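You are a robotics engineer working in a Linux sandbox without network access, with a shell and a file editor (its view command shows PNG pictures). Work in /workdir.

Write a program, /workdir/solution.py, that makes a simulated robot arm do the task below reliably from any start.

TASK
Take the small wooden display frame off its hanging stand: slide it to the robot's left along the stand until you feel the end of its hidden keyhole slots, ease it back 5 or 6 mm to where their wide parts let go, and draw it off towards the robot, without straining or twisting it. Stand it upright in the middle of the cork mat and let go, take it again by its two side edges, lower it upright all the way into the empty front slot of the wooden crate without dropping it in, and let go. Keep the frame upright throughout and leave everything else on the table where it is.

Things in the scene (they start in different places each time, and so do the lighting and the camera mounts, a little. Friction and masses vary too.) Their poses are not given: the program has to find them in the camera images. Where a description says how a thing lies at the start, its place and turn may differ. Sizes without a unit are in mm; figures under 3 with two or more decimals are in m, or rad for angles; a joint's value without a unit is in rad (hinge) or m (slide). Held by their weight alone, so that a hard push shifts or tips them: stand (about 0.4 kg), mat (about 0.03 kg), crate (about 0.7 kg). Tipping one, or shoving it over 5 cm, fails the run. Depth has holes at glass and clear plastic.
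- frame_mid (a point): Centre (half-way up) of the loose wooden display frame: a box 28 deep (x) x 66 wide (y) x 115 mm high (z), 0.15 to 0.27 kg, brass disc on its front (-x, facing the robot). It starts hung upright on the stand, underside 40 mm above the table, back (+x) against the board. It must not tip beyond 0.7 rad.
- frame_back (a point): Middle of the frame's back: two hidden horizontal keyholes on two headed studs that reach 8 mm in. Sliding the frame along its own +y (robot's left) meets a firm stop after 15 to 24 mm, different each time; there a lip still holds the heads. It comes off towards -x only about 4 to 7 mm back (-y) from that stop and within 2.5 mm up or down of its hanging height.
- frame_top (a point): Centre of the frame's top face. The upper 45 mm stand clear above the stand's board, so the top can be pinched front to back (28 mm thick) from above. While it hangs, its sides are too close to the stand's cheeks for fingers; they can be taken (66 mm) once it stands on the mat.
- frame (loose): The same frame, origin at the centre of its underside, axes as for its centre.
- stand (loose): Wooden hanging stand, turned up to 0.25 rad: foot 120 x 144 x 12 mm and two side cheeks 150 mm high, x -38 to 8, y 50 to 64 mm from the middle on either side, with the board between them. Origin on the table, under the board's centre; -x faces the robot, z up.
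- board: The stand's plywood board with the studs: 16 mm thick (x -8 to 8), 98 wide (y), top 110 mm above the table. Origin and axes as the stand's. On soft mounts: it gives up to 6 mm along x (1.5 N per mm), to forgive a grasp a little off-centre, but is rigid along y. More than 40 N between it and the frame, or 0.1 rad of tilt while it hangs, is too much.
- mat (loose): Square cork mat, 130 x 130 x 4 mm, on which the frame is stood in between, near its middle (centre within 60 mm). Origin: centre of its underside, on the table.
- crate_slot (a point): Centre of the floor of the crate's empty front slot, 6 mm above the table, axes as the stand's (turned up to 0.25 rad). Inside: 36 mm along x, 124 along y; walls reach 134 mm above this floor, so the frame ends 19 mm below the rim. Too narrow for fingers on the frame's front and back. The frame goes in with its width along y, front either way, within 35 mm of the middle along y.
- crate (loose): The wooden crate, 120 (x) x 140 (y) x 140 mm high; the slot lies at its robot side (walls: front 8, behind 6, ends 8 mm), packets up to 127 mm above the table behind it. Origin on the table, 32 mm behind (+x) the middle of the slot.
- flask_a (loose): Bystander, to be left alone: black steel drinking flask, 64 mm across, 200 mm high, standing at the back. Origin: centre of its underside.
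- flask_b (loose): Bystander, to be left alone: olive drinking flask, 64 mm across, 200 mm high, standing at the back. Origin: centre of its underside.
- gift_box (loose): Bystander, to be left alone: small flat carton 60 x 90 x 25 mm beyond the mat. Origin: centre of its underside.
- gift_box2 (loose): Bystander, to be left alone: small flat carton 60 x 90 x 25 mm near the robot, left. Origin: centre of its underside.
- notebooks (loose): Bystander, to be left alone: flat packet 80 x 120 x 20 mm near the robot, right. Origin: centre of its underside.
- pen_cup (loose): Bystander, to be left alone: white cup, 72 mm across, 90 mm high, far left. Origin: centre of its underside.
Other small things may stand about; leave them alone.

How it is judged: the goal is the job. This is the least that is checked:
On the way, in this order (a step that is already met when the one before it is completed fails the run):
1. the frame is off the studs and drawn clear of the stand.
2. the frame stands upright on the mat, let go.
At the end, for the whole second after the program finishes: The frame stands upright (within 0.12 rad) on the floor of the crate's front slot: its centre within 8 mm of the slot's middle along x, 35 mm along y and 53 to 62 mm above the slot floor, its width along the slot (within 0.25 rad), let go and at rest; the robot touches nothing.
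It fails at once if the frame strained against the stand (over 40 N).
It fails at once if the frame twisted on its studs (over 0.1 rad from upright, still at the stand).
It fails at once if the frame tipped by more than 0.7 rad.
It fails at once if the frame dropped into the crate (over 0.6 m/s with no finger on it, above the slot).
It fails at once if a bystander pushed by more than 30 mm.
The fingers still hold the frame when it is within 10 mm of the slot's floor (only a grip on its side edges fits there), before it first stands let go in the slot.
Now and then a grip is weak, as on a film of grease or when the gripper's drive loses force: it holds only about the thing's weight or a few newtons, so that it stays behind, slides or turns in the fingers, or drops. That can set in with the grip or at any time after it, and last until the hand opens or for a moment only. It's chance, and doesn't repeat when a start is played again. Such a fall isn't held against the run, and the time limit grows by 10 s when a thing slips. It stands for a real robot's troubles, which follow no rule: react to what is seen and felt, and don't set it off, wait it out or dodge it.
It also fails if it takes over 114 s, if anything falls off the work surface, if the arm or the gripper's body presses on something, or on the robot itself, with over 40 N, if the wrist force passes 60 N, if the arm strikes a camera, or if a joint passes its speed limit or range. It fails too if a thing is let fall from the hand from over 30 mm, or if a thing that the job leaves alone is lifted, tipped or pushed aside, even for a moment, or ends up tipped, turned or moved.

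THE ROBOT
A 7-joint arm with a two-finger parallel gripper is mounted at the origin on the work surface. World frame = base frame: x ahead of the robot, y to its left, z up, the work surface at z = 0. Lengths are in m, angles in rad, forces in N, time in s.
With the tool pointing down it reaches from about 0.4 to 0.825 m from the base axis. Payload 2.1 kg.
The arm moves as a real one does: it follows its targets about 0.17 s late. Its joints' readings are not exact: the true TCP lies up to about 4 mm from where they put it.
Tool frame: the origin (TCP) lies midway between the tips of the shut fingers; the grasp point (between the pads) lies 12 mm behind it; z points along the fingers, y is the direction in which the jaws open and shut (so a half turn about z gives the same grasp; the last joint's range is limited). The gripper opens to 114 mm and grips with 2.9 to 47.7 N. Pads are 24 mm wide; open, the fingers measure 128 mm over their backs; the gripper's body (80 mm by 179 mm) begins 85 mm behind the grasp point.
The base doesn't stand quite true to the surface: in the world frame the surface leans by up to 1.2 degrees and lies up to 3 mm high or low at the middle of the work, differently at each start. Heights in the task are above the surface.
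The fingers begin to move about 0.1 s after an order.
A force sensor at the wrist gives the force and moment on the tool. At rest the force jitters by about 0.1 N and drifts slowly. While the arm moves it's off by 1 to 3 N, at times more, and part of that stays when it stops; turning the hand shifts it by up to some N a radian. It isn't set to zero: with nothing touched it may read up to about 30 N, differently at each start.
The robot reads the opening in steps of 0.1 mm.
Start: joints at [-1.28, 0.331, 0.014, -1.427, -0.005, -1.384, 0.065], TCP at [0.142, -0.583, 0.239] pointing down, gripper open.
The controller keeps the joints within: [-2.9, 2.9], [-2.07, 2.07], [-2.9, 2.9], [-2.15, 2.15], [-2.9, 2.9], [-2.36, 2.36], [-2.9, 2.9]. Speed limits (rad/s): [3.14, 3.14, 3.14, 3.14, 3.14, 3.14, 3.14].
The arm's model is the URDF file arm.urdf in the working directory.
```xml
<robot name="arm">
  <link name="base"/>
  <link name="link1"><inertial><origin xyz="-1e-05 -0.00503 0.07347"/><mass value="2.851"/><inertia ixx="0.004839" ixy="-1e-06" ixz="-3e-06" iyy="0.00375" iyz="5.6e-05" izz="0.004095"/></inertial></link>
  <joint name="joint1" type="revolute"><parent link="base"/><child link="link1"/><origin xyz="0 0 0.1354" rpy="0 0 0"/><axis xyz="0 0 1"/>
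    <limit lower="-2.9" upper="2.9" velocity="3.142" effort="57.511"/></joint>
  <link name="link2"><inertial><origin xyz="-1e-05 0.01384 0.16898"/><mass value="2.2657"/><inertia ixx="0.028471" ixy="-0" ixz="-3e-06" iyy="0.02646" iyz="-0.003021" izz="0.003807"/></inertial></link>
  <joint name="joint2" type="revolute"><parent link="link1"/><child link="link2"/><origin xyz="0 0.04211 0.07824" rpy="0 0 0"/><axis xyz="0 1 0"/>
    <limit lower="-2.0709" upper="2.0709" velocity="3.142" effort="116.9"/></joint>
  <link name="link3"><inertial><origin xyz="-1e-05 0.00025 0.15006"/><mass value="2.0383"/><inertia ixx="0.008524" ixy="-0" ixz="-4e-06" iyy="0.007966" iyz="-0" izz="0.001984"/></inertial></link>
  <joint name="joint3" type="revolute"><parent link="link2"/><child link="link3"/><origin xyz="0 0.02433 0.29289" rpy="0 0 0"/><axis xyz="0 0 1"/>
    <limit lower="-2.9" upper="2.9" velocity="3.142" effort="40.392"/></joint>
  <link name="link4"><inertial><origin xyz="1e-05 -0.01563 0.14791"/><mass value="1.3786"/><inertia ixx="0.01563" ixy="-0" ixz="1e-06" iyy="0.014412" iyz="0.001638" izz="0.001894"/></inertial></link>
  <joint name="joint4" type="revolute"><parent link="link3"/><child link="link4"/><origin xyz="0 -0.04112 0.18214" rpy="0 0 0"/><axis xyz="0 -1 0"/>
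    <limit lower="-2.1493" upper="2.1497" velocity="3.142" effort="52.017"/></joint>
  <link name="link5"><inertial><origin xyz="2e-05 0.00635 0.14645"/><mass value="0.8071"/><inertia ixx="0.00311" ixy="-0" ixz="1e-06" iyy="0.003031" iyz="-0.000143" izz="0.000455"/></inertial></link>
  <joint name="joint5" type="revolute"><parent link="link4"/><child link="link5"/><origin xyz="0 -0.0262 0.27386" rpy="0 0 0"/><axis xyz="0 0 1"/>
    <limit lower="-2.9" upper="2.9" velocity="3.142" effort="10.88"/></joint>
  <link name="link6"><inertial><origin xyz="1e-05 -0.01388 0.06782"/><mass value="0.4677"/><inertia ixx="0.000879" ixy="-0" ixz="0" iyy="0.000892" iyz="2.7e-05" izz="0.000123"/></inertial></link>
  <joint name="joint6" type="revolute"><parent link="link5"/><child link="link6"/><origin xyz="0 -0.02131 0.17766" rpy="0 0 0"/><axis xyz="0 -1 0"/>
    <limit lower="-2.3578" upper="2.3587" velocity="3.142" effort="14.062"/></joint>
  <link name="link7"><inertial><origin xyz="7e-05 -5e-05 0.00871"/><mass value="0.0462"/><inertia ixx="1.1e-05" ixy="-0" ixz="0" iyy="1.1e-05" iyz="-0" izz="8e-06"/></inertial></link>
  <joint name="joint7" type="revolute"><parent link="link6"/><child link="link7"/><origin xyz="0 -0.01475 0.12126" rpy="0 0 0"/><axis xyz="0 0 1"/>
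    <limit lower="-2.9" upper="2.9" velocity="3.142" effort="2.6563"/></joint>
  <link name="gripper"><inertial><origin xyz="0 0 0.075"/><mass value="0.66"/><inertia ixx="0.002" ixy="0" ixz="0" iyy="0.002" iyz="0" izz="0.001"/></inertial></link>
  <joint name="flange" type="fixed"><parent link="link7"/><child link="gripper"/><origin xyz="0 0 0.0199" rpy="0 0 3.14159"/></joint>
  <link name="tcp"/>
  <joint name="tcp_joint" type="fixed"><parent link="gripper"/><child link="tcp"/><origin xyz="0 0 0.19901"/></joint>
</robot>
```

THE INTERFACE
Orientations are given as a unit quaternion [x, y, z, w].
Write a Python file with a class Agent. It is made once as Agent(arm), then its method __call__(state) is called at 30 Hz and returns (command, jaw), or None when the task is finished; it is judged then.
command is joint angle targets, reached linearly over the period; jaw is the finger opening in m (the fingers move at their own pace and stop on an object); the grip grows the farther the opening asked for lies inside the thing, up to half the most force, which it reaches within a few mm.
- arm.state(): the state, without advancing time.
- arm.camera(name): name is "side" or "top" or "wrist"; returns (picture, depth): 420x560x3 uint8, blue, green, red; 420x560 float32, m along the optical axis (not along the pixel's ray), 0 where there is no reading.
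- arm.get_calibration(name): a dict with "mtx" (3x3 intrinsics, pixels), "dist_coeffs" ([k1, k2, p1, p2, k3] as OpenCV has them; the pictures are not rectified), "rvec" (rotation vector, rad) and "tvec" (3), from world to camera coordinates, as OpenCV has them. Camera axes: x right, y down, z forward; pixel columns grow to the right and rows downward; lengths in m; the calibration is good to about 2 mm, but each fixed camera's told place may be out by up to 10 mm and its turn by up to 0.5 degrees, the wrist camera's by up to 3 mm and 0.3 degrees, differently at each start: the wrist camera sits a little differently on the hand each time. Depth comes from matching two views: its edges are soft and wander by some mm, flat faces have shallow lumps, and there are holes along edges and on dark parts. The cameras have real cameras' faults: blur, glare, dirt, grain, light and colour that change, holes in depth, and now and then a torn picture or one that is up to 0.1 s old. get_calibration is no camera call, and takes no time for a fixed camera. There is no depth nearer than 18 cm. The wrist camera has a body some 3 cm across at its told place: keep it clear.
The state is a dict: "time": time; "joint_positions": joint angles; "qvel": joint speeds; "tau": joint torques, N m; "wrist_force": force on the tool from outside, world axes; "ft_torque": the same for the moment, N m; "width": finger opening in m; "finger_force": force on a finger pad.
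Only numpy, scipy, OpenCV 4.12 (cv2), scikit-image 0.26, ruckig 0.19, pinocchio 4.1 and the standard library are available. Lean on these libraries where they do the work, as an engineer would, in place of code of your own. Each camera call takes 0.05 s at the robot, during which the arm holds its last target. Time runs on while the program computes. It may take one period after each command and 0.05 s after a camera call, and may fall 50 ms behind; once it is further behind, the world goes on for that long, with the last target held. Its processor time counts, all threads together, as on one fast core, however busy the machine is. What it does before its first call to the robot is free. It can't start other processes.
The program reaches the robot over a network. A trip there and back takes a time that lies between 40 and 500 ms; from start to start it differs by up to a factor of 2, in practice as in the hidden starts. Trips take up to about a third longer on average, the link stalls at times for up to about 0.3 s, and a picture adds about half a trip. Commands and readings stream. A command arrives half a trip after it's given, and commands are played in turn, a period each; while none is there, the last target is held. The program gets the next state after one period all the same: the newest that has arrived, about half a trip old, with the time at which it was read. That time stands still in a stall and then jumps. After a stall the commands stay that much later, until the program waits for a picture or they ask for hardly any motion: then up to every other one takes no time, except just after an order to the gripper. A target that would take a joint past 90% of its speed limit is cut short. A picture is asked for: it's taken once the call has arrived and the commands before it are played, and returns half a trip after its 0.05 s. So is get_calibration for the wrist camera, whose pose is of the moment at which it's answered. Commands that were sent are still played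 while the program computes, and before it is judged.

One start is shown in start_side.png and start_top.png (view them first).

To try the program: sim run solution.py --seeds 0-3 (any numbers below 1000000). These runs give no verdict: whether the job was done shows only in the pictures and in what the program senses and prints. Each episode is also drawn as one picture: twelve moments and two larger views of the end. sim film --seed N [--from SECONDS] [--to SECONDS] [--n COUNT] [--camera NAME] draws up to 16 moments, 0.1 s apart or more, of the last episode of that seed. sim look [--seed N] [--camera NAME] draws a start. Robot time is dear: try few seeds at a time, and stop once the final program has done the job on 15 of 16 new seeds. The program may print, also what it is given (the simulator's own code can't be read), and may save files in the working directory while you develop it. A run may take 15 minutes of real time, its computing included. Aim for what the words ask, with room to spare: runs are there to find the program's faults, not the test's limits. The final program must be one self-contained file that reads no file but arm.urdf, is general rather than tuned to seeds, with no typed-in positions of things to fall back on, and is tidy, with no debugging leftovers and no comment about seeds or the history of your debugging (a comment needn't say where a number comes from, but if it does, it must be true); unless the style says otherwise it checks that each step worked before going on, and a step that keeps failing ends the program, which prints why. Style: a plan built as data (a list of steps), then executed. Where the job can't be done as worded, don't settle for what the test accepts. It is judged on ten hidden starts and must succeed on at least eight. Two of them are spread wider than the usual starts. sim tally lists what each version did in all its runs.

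View /workdir/start_side.png

View /workdir/start_top.png

```bash
cd /workdir; ls -la; sim --help; sim run --help; sim film --help; sim look --help; nproc; python --version
```

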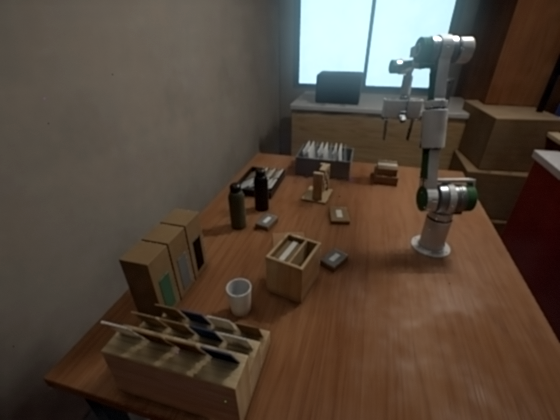

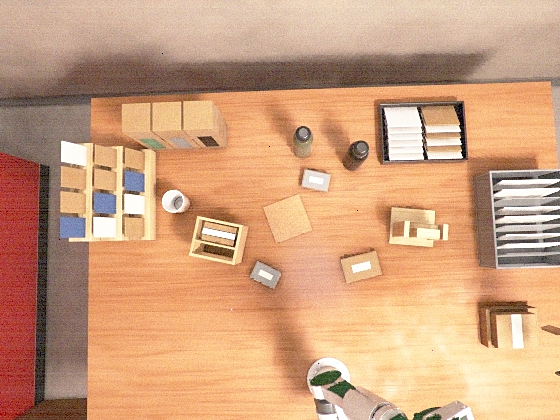

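```text
total 724
drwxr-xr-x  3 agent agent   4096 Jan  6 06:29 .
drwxr-xr-x 23 root  root    4096 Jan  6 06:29 ..
-rw-r--r--  1 agent agent   3466 Jan  1  1970 arm.urdf
drwxr-xr-x  2 agent agent   4096 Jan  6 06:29 pics
-rw-r--r--  1 agent agent 240572 Jan  1  1970 start_side.png
-rw-r--r--  1 agent agent 479537 Jan  1  1970 start_top.png
usage: sim [-h] {run,look,film,tally} ...

positional arguments:
  {run,look,film,tally}

options:
  -h, --help            show this help message and exit
usage: sim run [-h] [--seeds SEEDS] [--film] program

positional arguments:
  program

options:
  -h, --help     show this help message and exit
  --seeds SEEDS
  --film
usage: sim film [-h] [--seed SEED] [--from START] [--to STOP] [--n N]
                [--camera CAMERA]

options:
  -h, --help       show this help message and exit
  --seed SEED
  --from START
  --to STOP
  --n N
  --camera CAMERA
usage: sim look [-h] [--seed SEED] [--camera CAMERA]

options:
  -h, --help       show this help message and exit
  --seed SEED
  --camera CAMERA
4
Python 3.13.15
```

```bash
cd /workdir; ls pics; for s in 1 2 3; do sim look --seed $s --camera top; done; sim look --seed 1 --camera wrist; sim look --seed 1; ls pics; sim tally
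```

```bash
cd /workdir; mkdir -p dev data; cat > dev/cap0.py <<'E'
import numpy as np, pickle, time, os
class Agent:
    def __init__(s, arm):
        s.arm=arm; s.n=0
    def __call__(s, st):
        d={'state':st}
        print(st)
        for c in ('top','side','wrist'):
            d[c]=s.arm.camera(c); print(c, s.arm.state()['time'])
            d[c+'_cal']=s.arm.get_calibration(c); print(d[c+'_cal'], s.arm.state()['time'])
        d['top2']=s.arm.camera('top')
        k=0
        while os.path.exists(f'data/s{k}.pkl'): k+=1
        pickle.dump(d,open(f'data/s{k}.pkl','wb'))
        print(k, os.getcwd())
        return None
E
sim run dev/cap0.py --seeds 0-1; ls data pics
```

```text
picture: /workdir/pics/look_1.png
picture: /workdir/pics/look_2.png
picture: /workdir/pics/look_3.png
picture: /workdir/pics/look_4.png
picture: /workdir/pics/look_5.png
look_1.png
look_2.png
look_3.png
look_4.png
look_5.png
no runs yet
```

```text
seed 0: ran (2.59 s)
  peaks (forces smoothed over 0.04 s; joint_speed as a share of its limit): {'wrist_N': 0.22, 'joint_speed': 0.0}
  printed:
    {'time': 0.0, 'joint_positions': array([-1.27850879,  0.33472173,  0.01735691, -1.4314458 , -0.00457132,
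           -1.38357666,  0.06601133]), 'qvel': array([-6.69145751e-03,  2.30946907e-03, -4.96615916e-03, -4.10066813e-03,
            1.78459731e-03,  2.80376089e-03, -1.69158084e-05]), 'tau': array([ -0.12615497, -19.02651655,  -0.8201857 ,  10.06689716,
            -0.60161673,  -0.26282364,   0.06803138]), 'wrist_force': array([  5.4731752 ,  10.6882066 , -17.91351104]), 'ft_torque': array([ 0.36376267, -0.01261885,  0.10153822]), 'finger_force': 0.0, 'width': 0.11357800000000001}
    top 0.1917
    {'mtx': array([[377.475     ,   0.        , 287.94083333],
           [  0.        , 377.06666667, 210.025     ],
           [  0.        ,   0.        ,   1.        ]]), 'dist_coeffs': array([-5.457e-02,  6.415e-02,  2.800e-04, -1.000e-05, -2.073e-02]), 'rvec': array([ 2.15041088, -2.17352561,  0.10668521]), 'tvec': array([0.09789172, 0.57257152, 1.1962512 ])} 0.1917
    side 0.5
    {'mtx': array([[305.98166667,   0.        , 280.67833333],
           [  0.        , 305.795     , 213.79333333],
           [  0.        ,   0.        ,   1.        ]]), 'dist_coeffs': array([0., 0., 0., 0., 0.]), 'rvec': array([ 0.37432617, -2.61391312,  1.46947103]), 'tvec': array([0.56577061, 0.13313091, 1.15423823])} 0.5
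    wrist 0.7833
    {'mtx': array([[303.345  ,   0.     , 279.5    ],
           [  0.     , 302.96875, 209.5    ],
           [  0.     ,   0.     ,   1.     ]]), 'dist_coeffs': array([-0.19864,  0.02   ,  0.     ,  0.     ,  0.     ]), 'rvec': array([-0.37516492,  3.05273814,  0.43860036]), 'tvec': array([-2.25932236e-04,  5.38444220e-01,  5.87214657e-01])} 0.9333
    1 /workdir
seed 1: ran (3.31 s)
  peaks (forces smoothed over 0.04 s; joint_speed as a share of its limit): {'wrist_N': 0.49, 'joint_speed': 0.01}
  printed:
    {'time': 0.0, 'joint_positions': array([-1.28152983e+00,  3.34730200e-01,  1.69995833e-02, -1.43143892e+00,
           -2.43521428e-04, -1.38246976e+00,  6.29261075e-02]), 'qvel': array([ 0.00933318,  0.0029182 ,  0.00696446, -0.00181877,  0.03536365,
            0.0226525 , -0.01061615]), 'tau': array([  0.43735449, -19.12501126,  -0.50586348,  10.12789067,
            -0.30579197,  -0.21143585,   0.05150335]), 'wrist_force': array([  1.63827618, -10.06905291,  -4.61599455]), 'ft_torque': array([ 0.02751768, -0.02104   ,  0.0379737 ]), 'finger_force': 0.0, 'width': 0.11357800000000001}
    top 0.3
    {'mtx': array([[377.475     ,   0.        , 287.94083333],
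           [  0.        , 377.06666667, 210.025     ],
           [  0.        ,   0.        ,   1.        ]]), 'dist_coeffs': array([-5.457e-02,  6.415e-02,  2.800e-04, -1.000e-05, -2.073e-02]), 'rvec': array([ 2.14601267, -2.18985761,  0.10603887]), 'tvec': array([0.12322374, 0.56334158, 1.21779347])} 0.3
    side 0.775
    {'mtx': array([[305.98166667,   0.        , 280.67833333],
           [  0.        , 305.795     , 213.79333333],
           [  0.        ,   0.        ,   1.        ]]), 'dist_coeffs': array([0., 0., 0., 0., 0.]), 'rvec': array([ 0.32523281, -2.61756935,  1.47049165]), 'tvec': array([0.56924578, 0.11256144, 1.18066715])} 0.775
    wrist 1.15
    {'mtx': array([[303.345  ,   0.     , 279.5    ],
           [  0.     , 302.96875, 209.5    ],
           [  0.     ,   0.     ,   1.     ]]), 'dist_coeffs': array([-0.19864,  0.02   ,  0.     ,  0.     ,  0.     ]), 'rvec': array([-0.37478683,  3.05727312,  0.43860653]), 'tvec': array([0.00079968, 0.53909913, 0.58666059])} 1.45
    0 /workdir
2 run
data:
s0.pkl
s1.pkl

pics:
look_1.png
look_2.png
look_3.png
look_4.png
look_5.png
```

```bash
cd /workdir; cat > dev/v0.py <<'E'
import pickle,cv2,numpy as np
ims=[cv2.imread(f'pics/look_{i}.png') for i in range(1,6)]
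print([i.shape for i in ims])
d=pickle.load(open('data/s1.pkl','rb'))
def dv(z,a,b):
    c=cv2.applyColorMap(np.clip((z-a)/(b-a)*255,0,255).astype('u1'),cv2.COLORMAP_TURBO); c[z==0]=0; return c
ims=[cv2.resize(i,(560,420)) for i in ims]
cv2.imwrite('pics/a.png',np.vstack([np.hstack(ims[:3]),np.hstack([ims[3],dv(d['top'][1],1.0,1.35),dv(d['wrist'][1],.2,.7)])]))
E
python dev/v0.py
```

View /workdir/pics/a.png

```text
[(420, 560, 3), (420, 560, 3), (420, 560, 3), (420, 560, 3), (420, 560, 3)]
```

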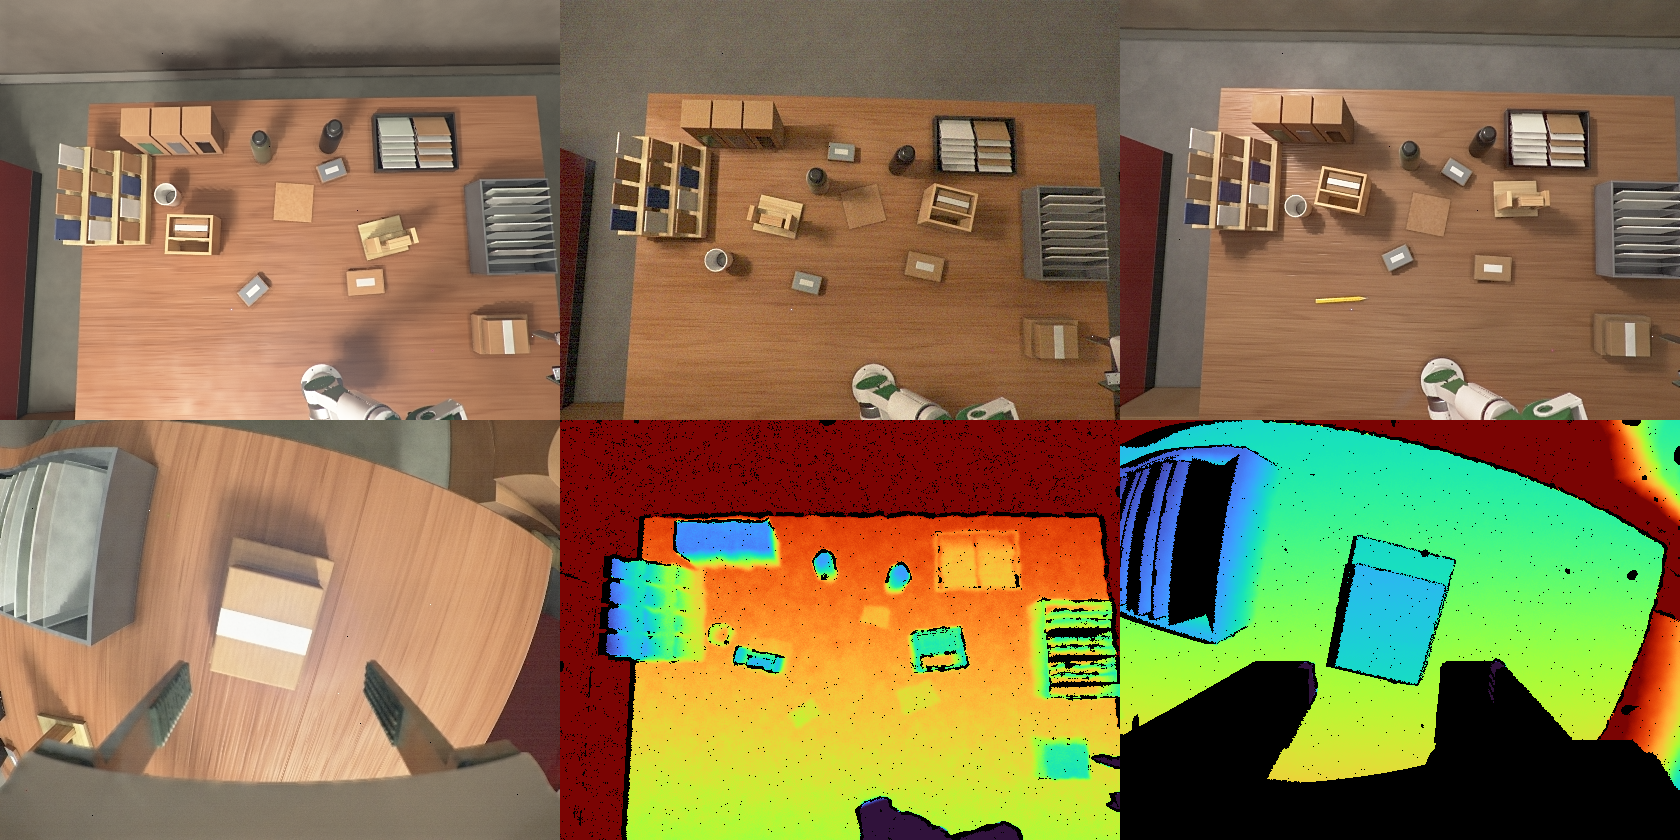

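```bash
cd /workdir; for s in 4 5 6 7 8 9 10 11 12 13 14 15; do sim look --seed $s --camera top >/dev/null; done; cat > dev/v1.py <<'E'
import pickle,cv2,numpy as np
ims=[cv2.imread(f'pics/look_{i}.png')[60:400,20:540] for i in range(6,18)]
cv2.imwrite('pics/a.png',np.vstack([np.hstack(ims[i:i+3]) for i in range(0,12,3)]))
def cloud(z,cal):
    v,u=np.mgrid[:420,:560]
    p=cv2.undistortPointsIter(np.stack([u,v],-1).reshape(-1,1,2).astype('f8'),cal['mtx'],cal['dist_coeffs'],None,None,(3,30,1e-9)).reshape(420,560,2)
    P=np.dstack([p*z[...,None],z]); R=cv2.Rodrigues(cal['rvec'])[0]
    return (P-cal['tvec'])@R
out=[]
for k in (0,1):
    d=pickle.load(open(f'data/s{k}.pkl','rb'))
    z=d['top'][1];P=cloud(z,d['top_cal'])
    m=(z>0)&(abs(P[...,2])<.03)&(P[...,0]>.2)&(P[...,0]<.9)&(abs(P[...,1])<.5)
    for it in range(5):
        A=np.dstack([P[...,:2],np.ones_like(z)]); c=np.linalg.lstsq(A[m],P[m][:,2],rcond=None)[0]; h=P[...,2]-A@c; m&=abs(h)<2.5*h[m].std()
    print(c,h[m].std())
    R=cv2.Rodrigues(d['top_cal']['rvec'])[0];print(-R.T@d['top_cal']['tvec'])
    def dv(h,a,b):
        c=cv2.applyColorMap(np.clip((h-a)/(b-a)*255,0,255).astype('u1'),cv2.COLORMAP_TURBO); c[z==0]=0; return c
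    out.append(np.hstack([cv2.resize(i[110:320,140:480],None,fx=2,fy=2,interpolation=0) for i in (d['top'][0],dv(h,0,.2),dv(h,-.008,.008))]))
cv2.imwrite('pics/b.png',np.vstack(out))
E
python dev/v1.py
```

View /workdir/pics/a.png

View /workdir/pics/b.png

```text
[-0.01788439  0.00744714  0.01184329] 0.003563068095265815
[0.44002765 0.10904375 1.26887505]
[-0.00330544  0.01326047  0.00435082] 0.003398694300372654
[0.44190819 0.08163773 1.25159511]
```

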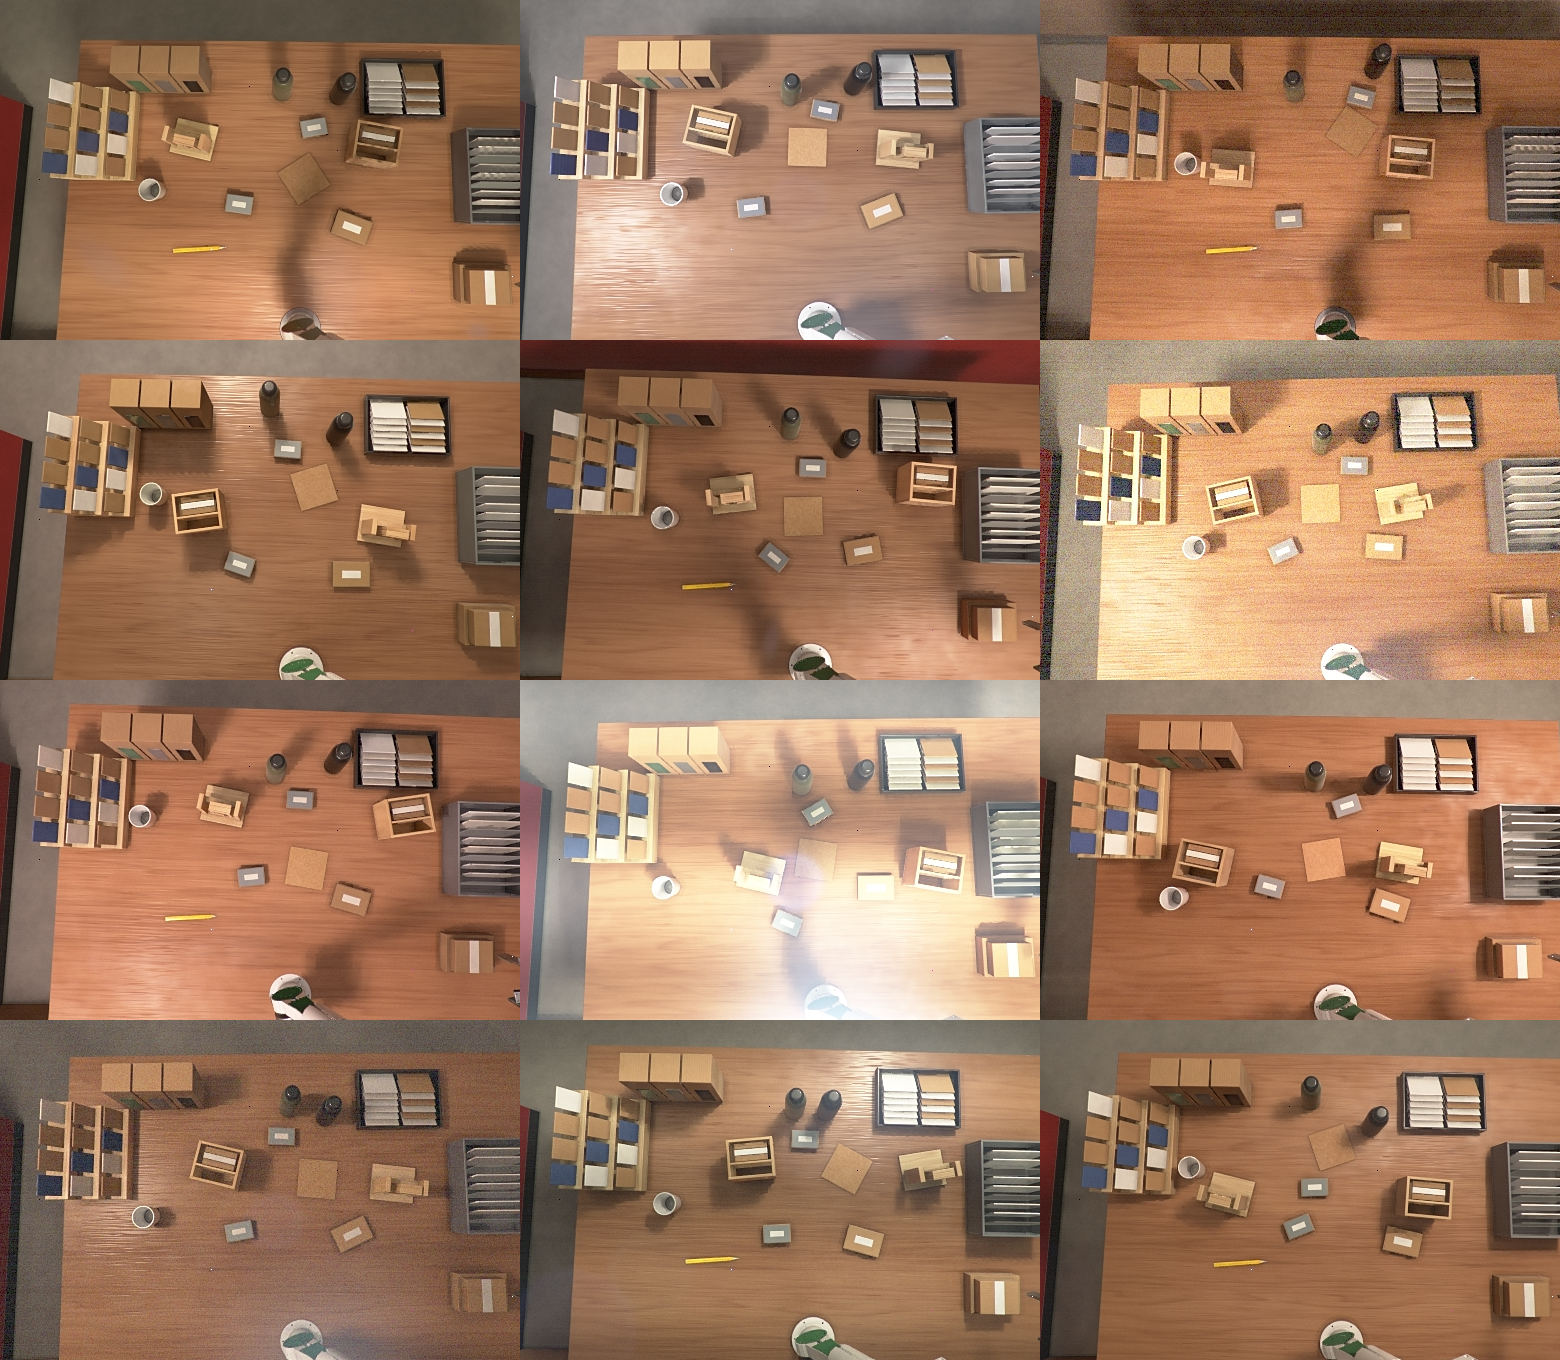

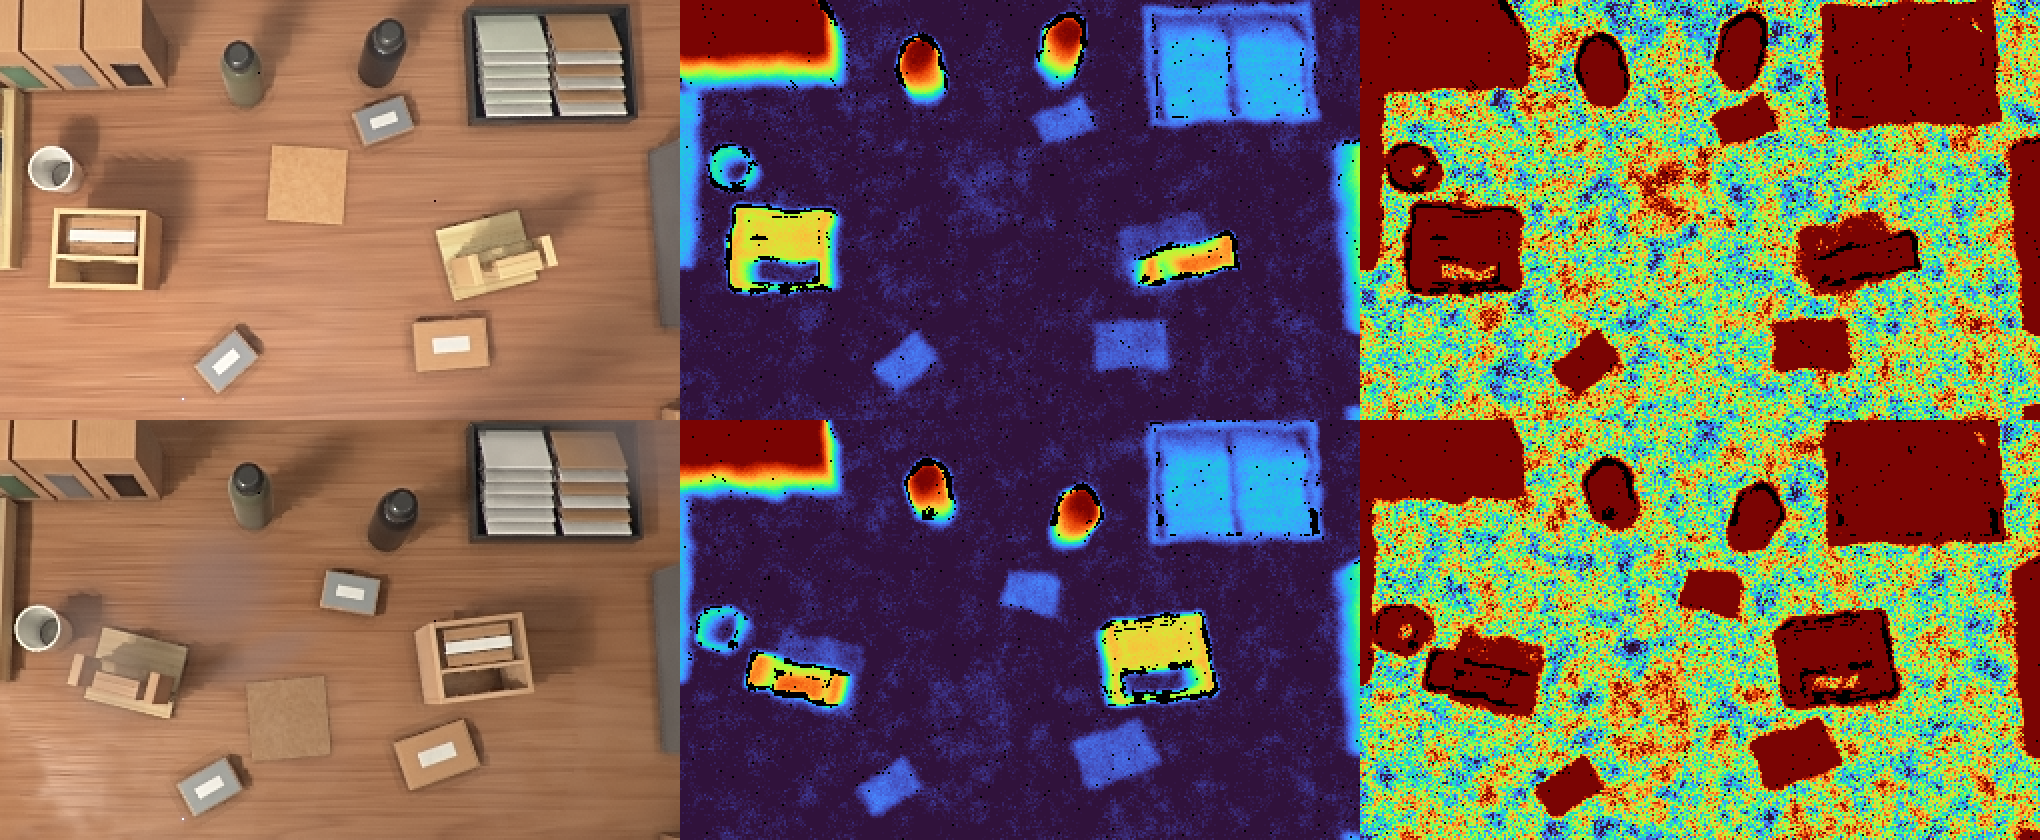

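```bash
cd /workdir; cat > dev/k0.py <<'E'
import pickle,cv2,numpy as np,pinocchio as pin
np.set_printoptions(precision=4,suppress=True)
m=pin.buildModelFromUrdf('arm.urdf');D=m.createData();f=m.getFrameId('tcp')
for k in (0,1):
    d=pickle.load(open(f'data/s{k}.pkl','rb'))
    pin.framesForwardKinematics(m,D,d['state']['joint_positions']);T=D.oMf[f].homogeneous
    C=np.eye(4);C[:3,:3]=cv2.Rodrigues(d['wrist_cal']['rvec'])[0];C[:3,3]=d['wrist_cal']['tvec']
    print(T);print(np.linalg.inv(T)@np.linalg.inv(C))
    cv2.imwrite(f'pics/w{k}.png',cv2.resize(d['wrist'][0],None,fx=2,fy=2,interpolation=cv2.INTER_CUBIC))
    R=cv2.Rodrigues(d['side_cal']['rvec'])[0];print(-R.T@d['side_cal']['tvec'])
E
python dev/k0.py
```

View /workdir/pics/w1.png

```text
[[ 0.2401 -0.9707  0.003   0.1442]
 [-0.9707 -0.2401  0.0083 -0.5812]
 [-0.0073 -0.0049 -1.      0.2339]
 [ 0.      0.      0.      1.    ]]
[[ 0.0009 -0.9618 -0.2736  0.082 ]
 [ 1.      0.0007  0.001  -0.0001]
 [-0.0008 -0.2736  0.9618 -0.1784]
 [ 0.      0.      0.      1.    ]]
[0.3186 1.0603 0.7107]
[[ 0.2412 -0.9705 -0.0013  0.1447]
 [-0.9705 -0.2412  0.0081 -0.5808]
 [-0.0082 -0.0007 -1.      0.2341]
 [ 0.      0.      0.      1.    ]]
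[[ 0.001  -0.9618 -0.2737  0.082 ]
 [ 1.      0.0008  0.001  -0.0003]
 [-0.0008 -0.2737  0.9618 -0.1784]
 [ 0.      0.      0.      1.    ]]
[0.3074 1.0378 0.7061]
```

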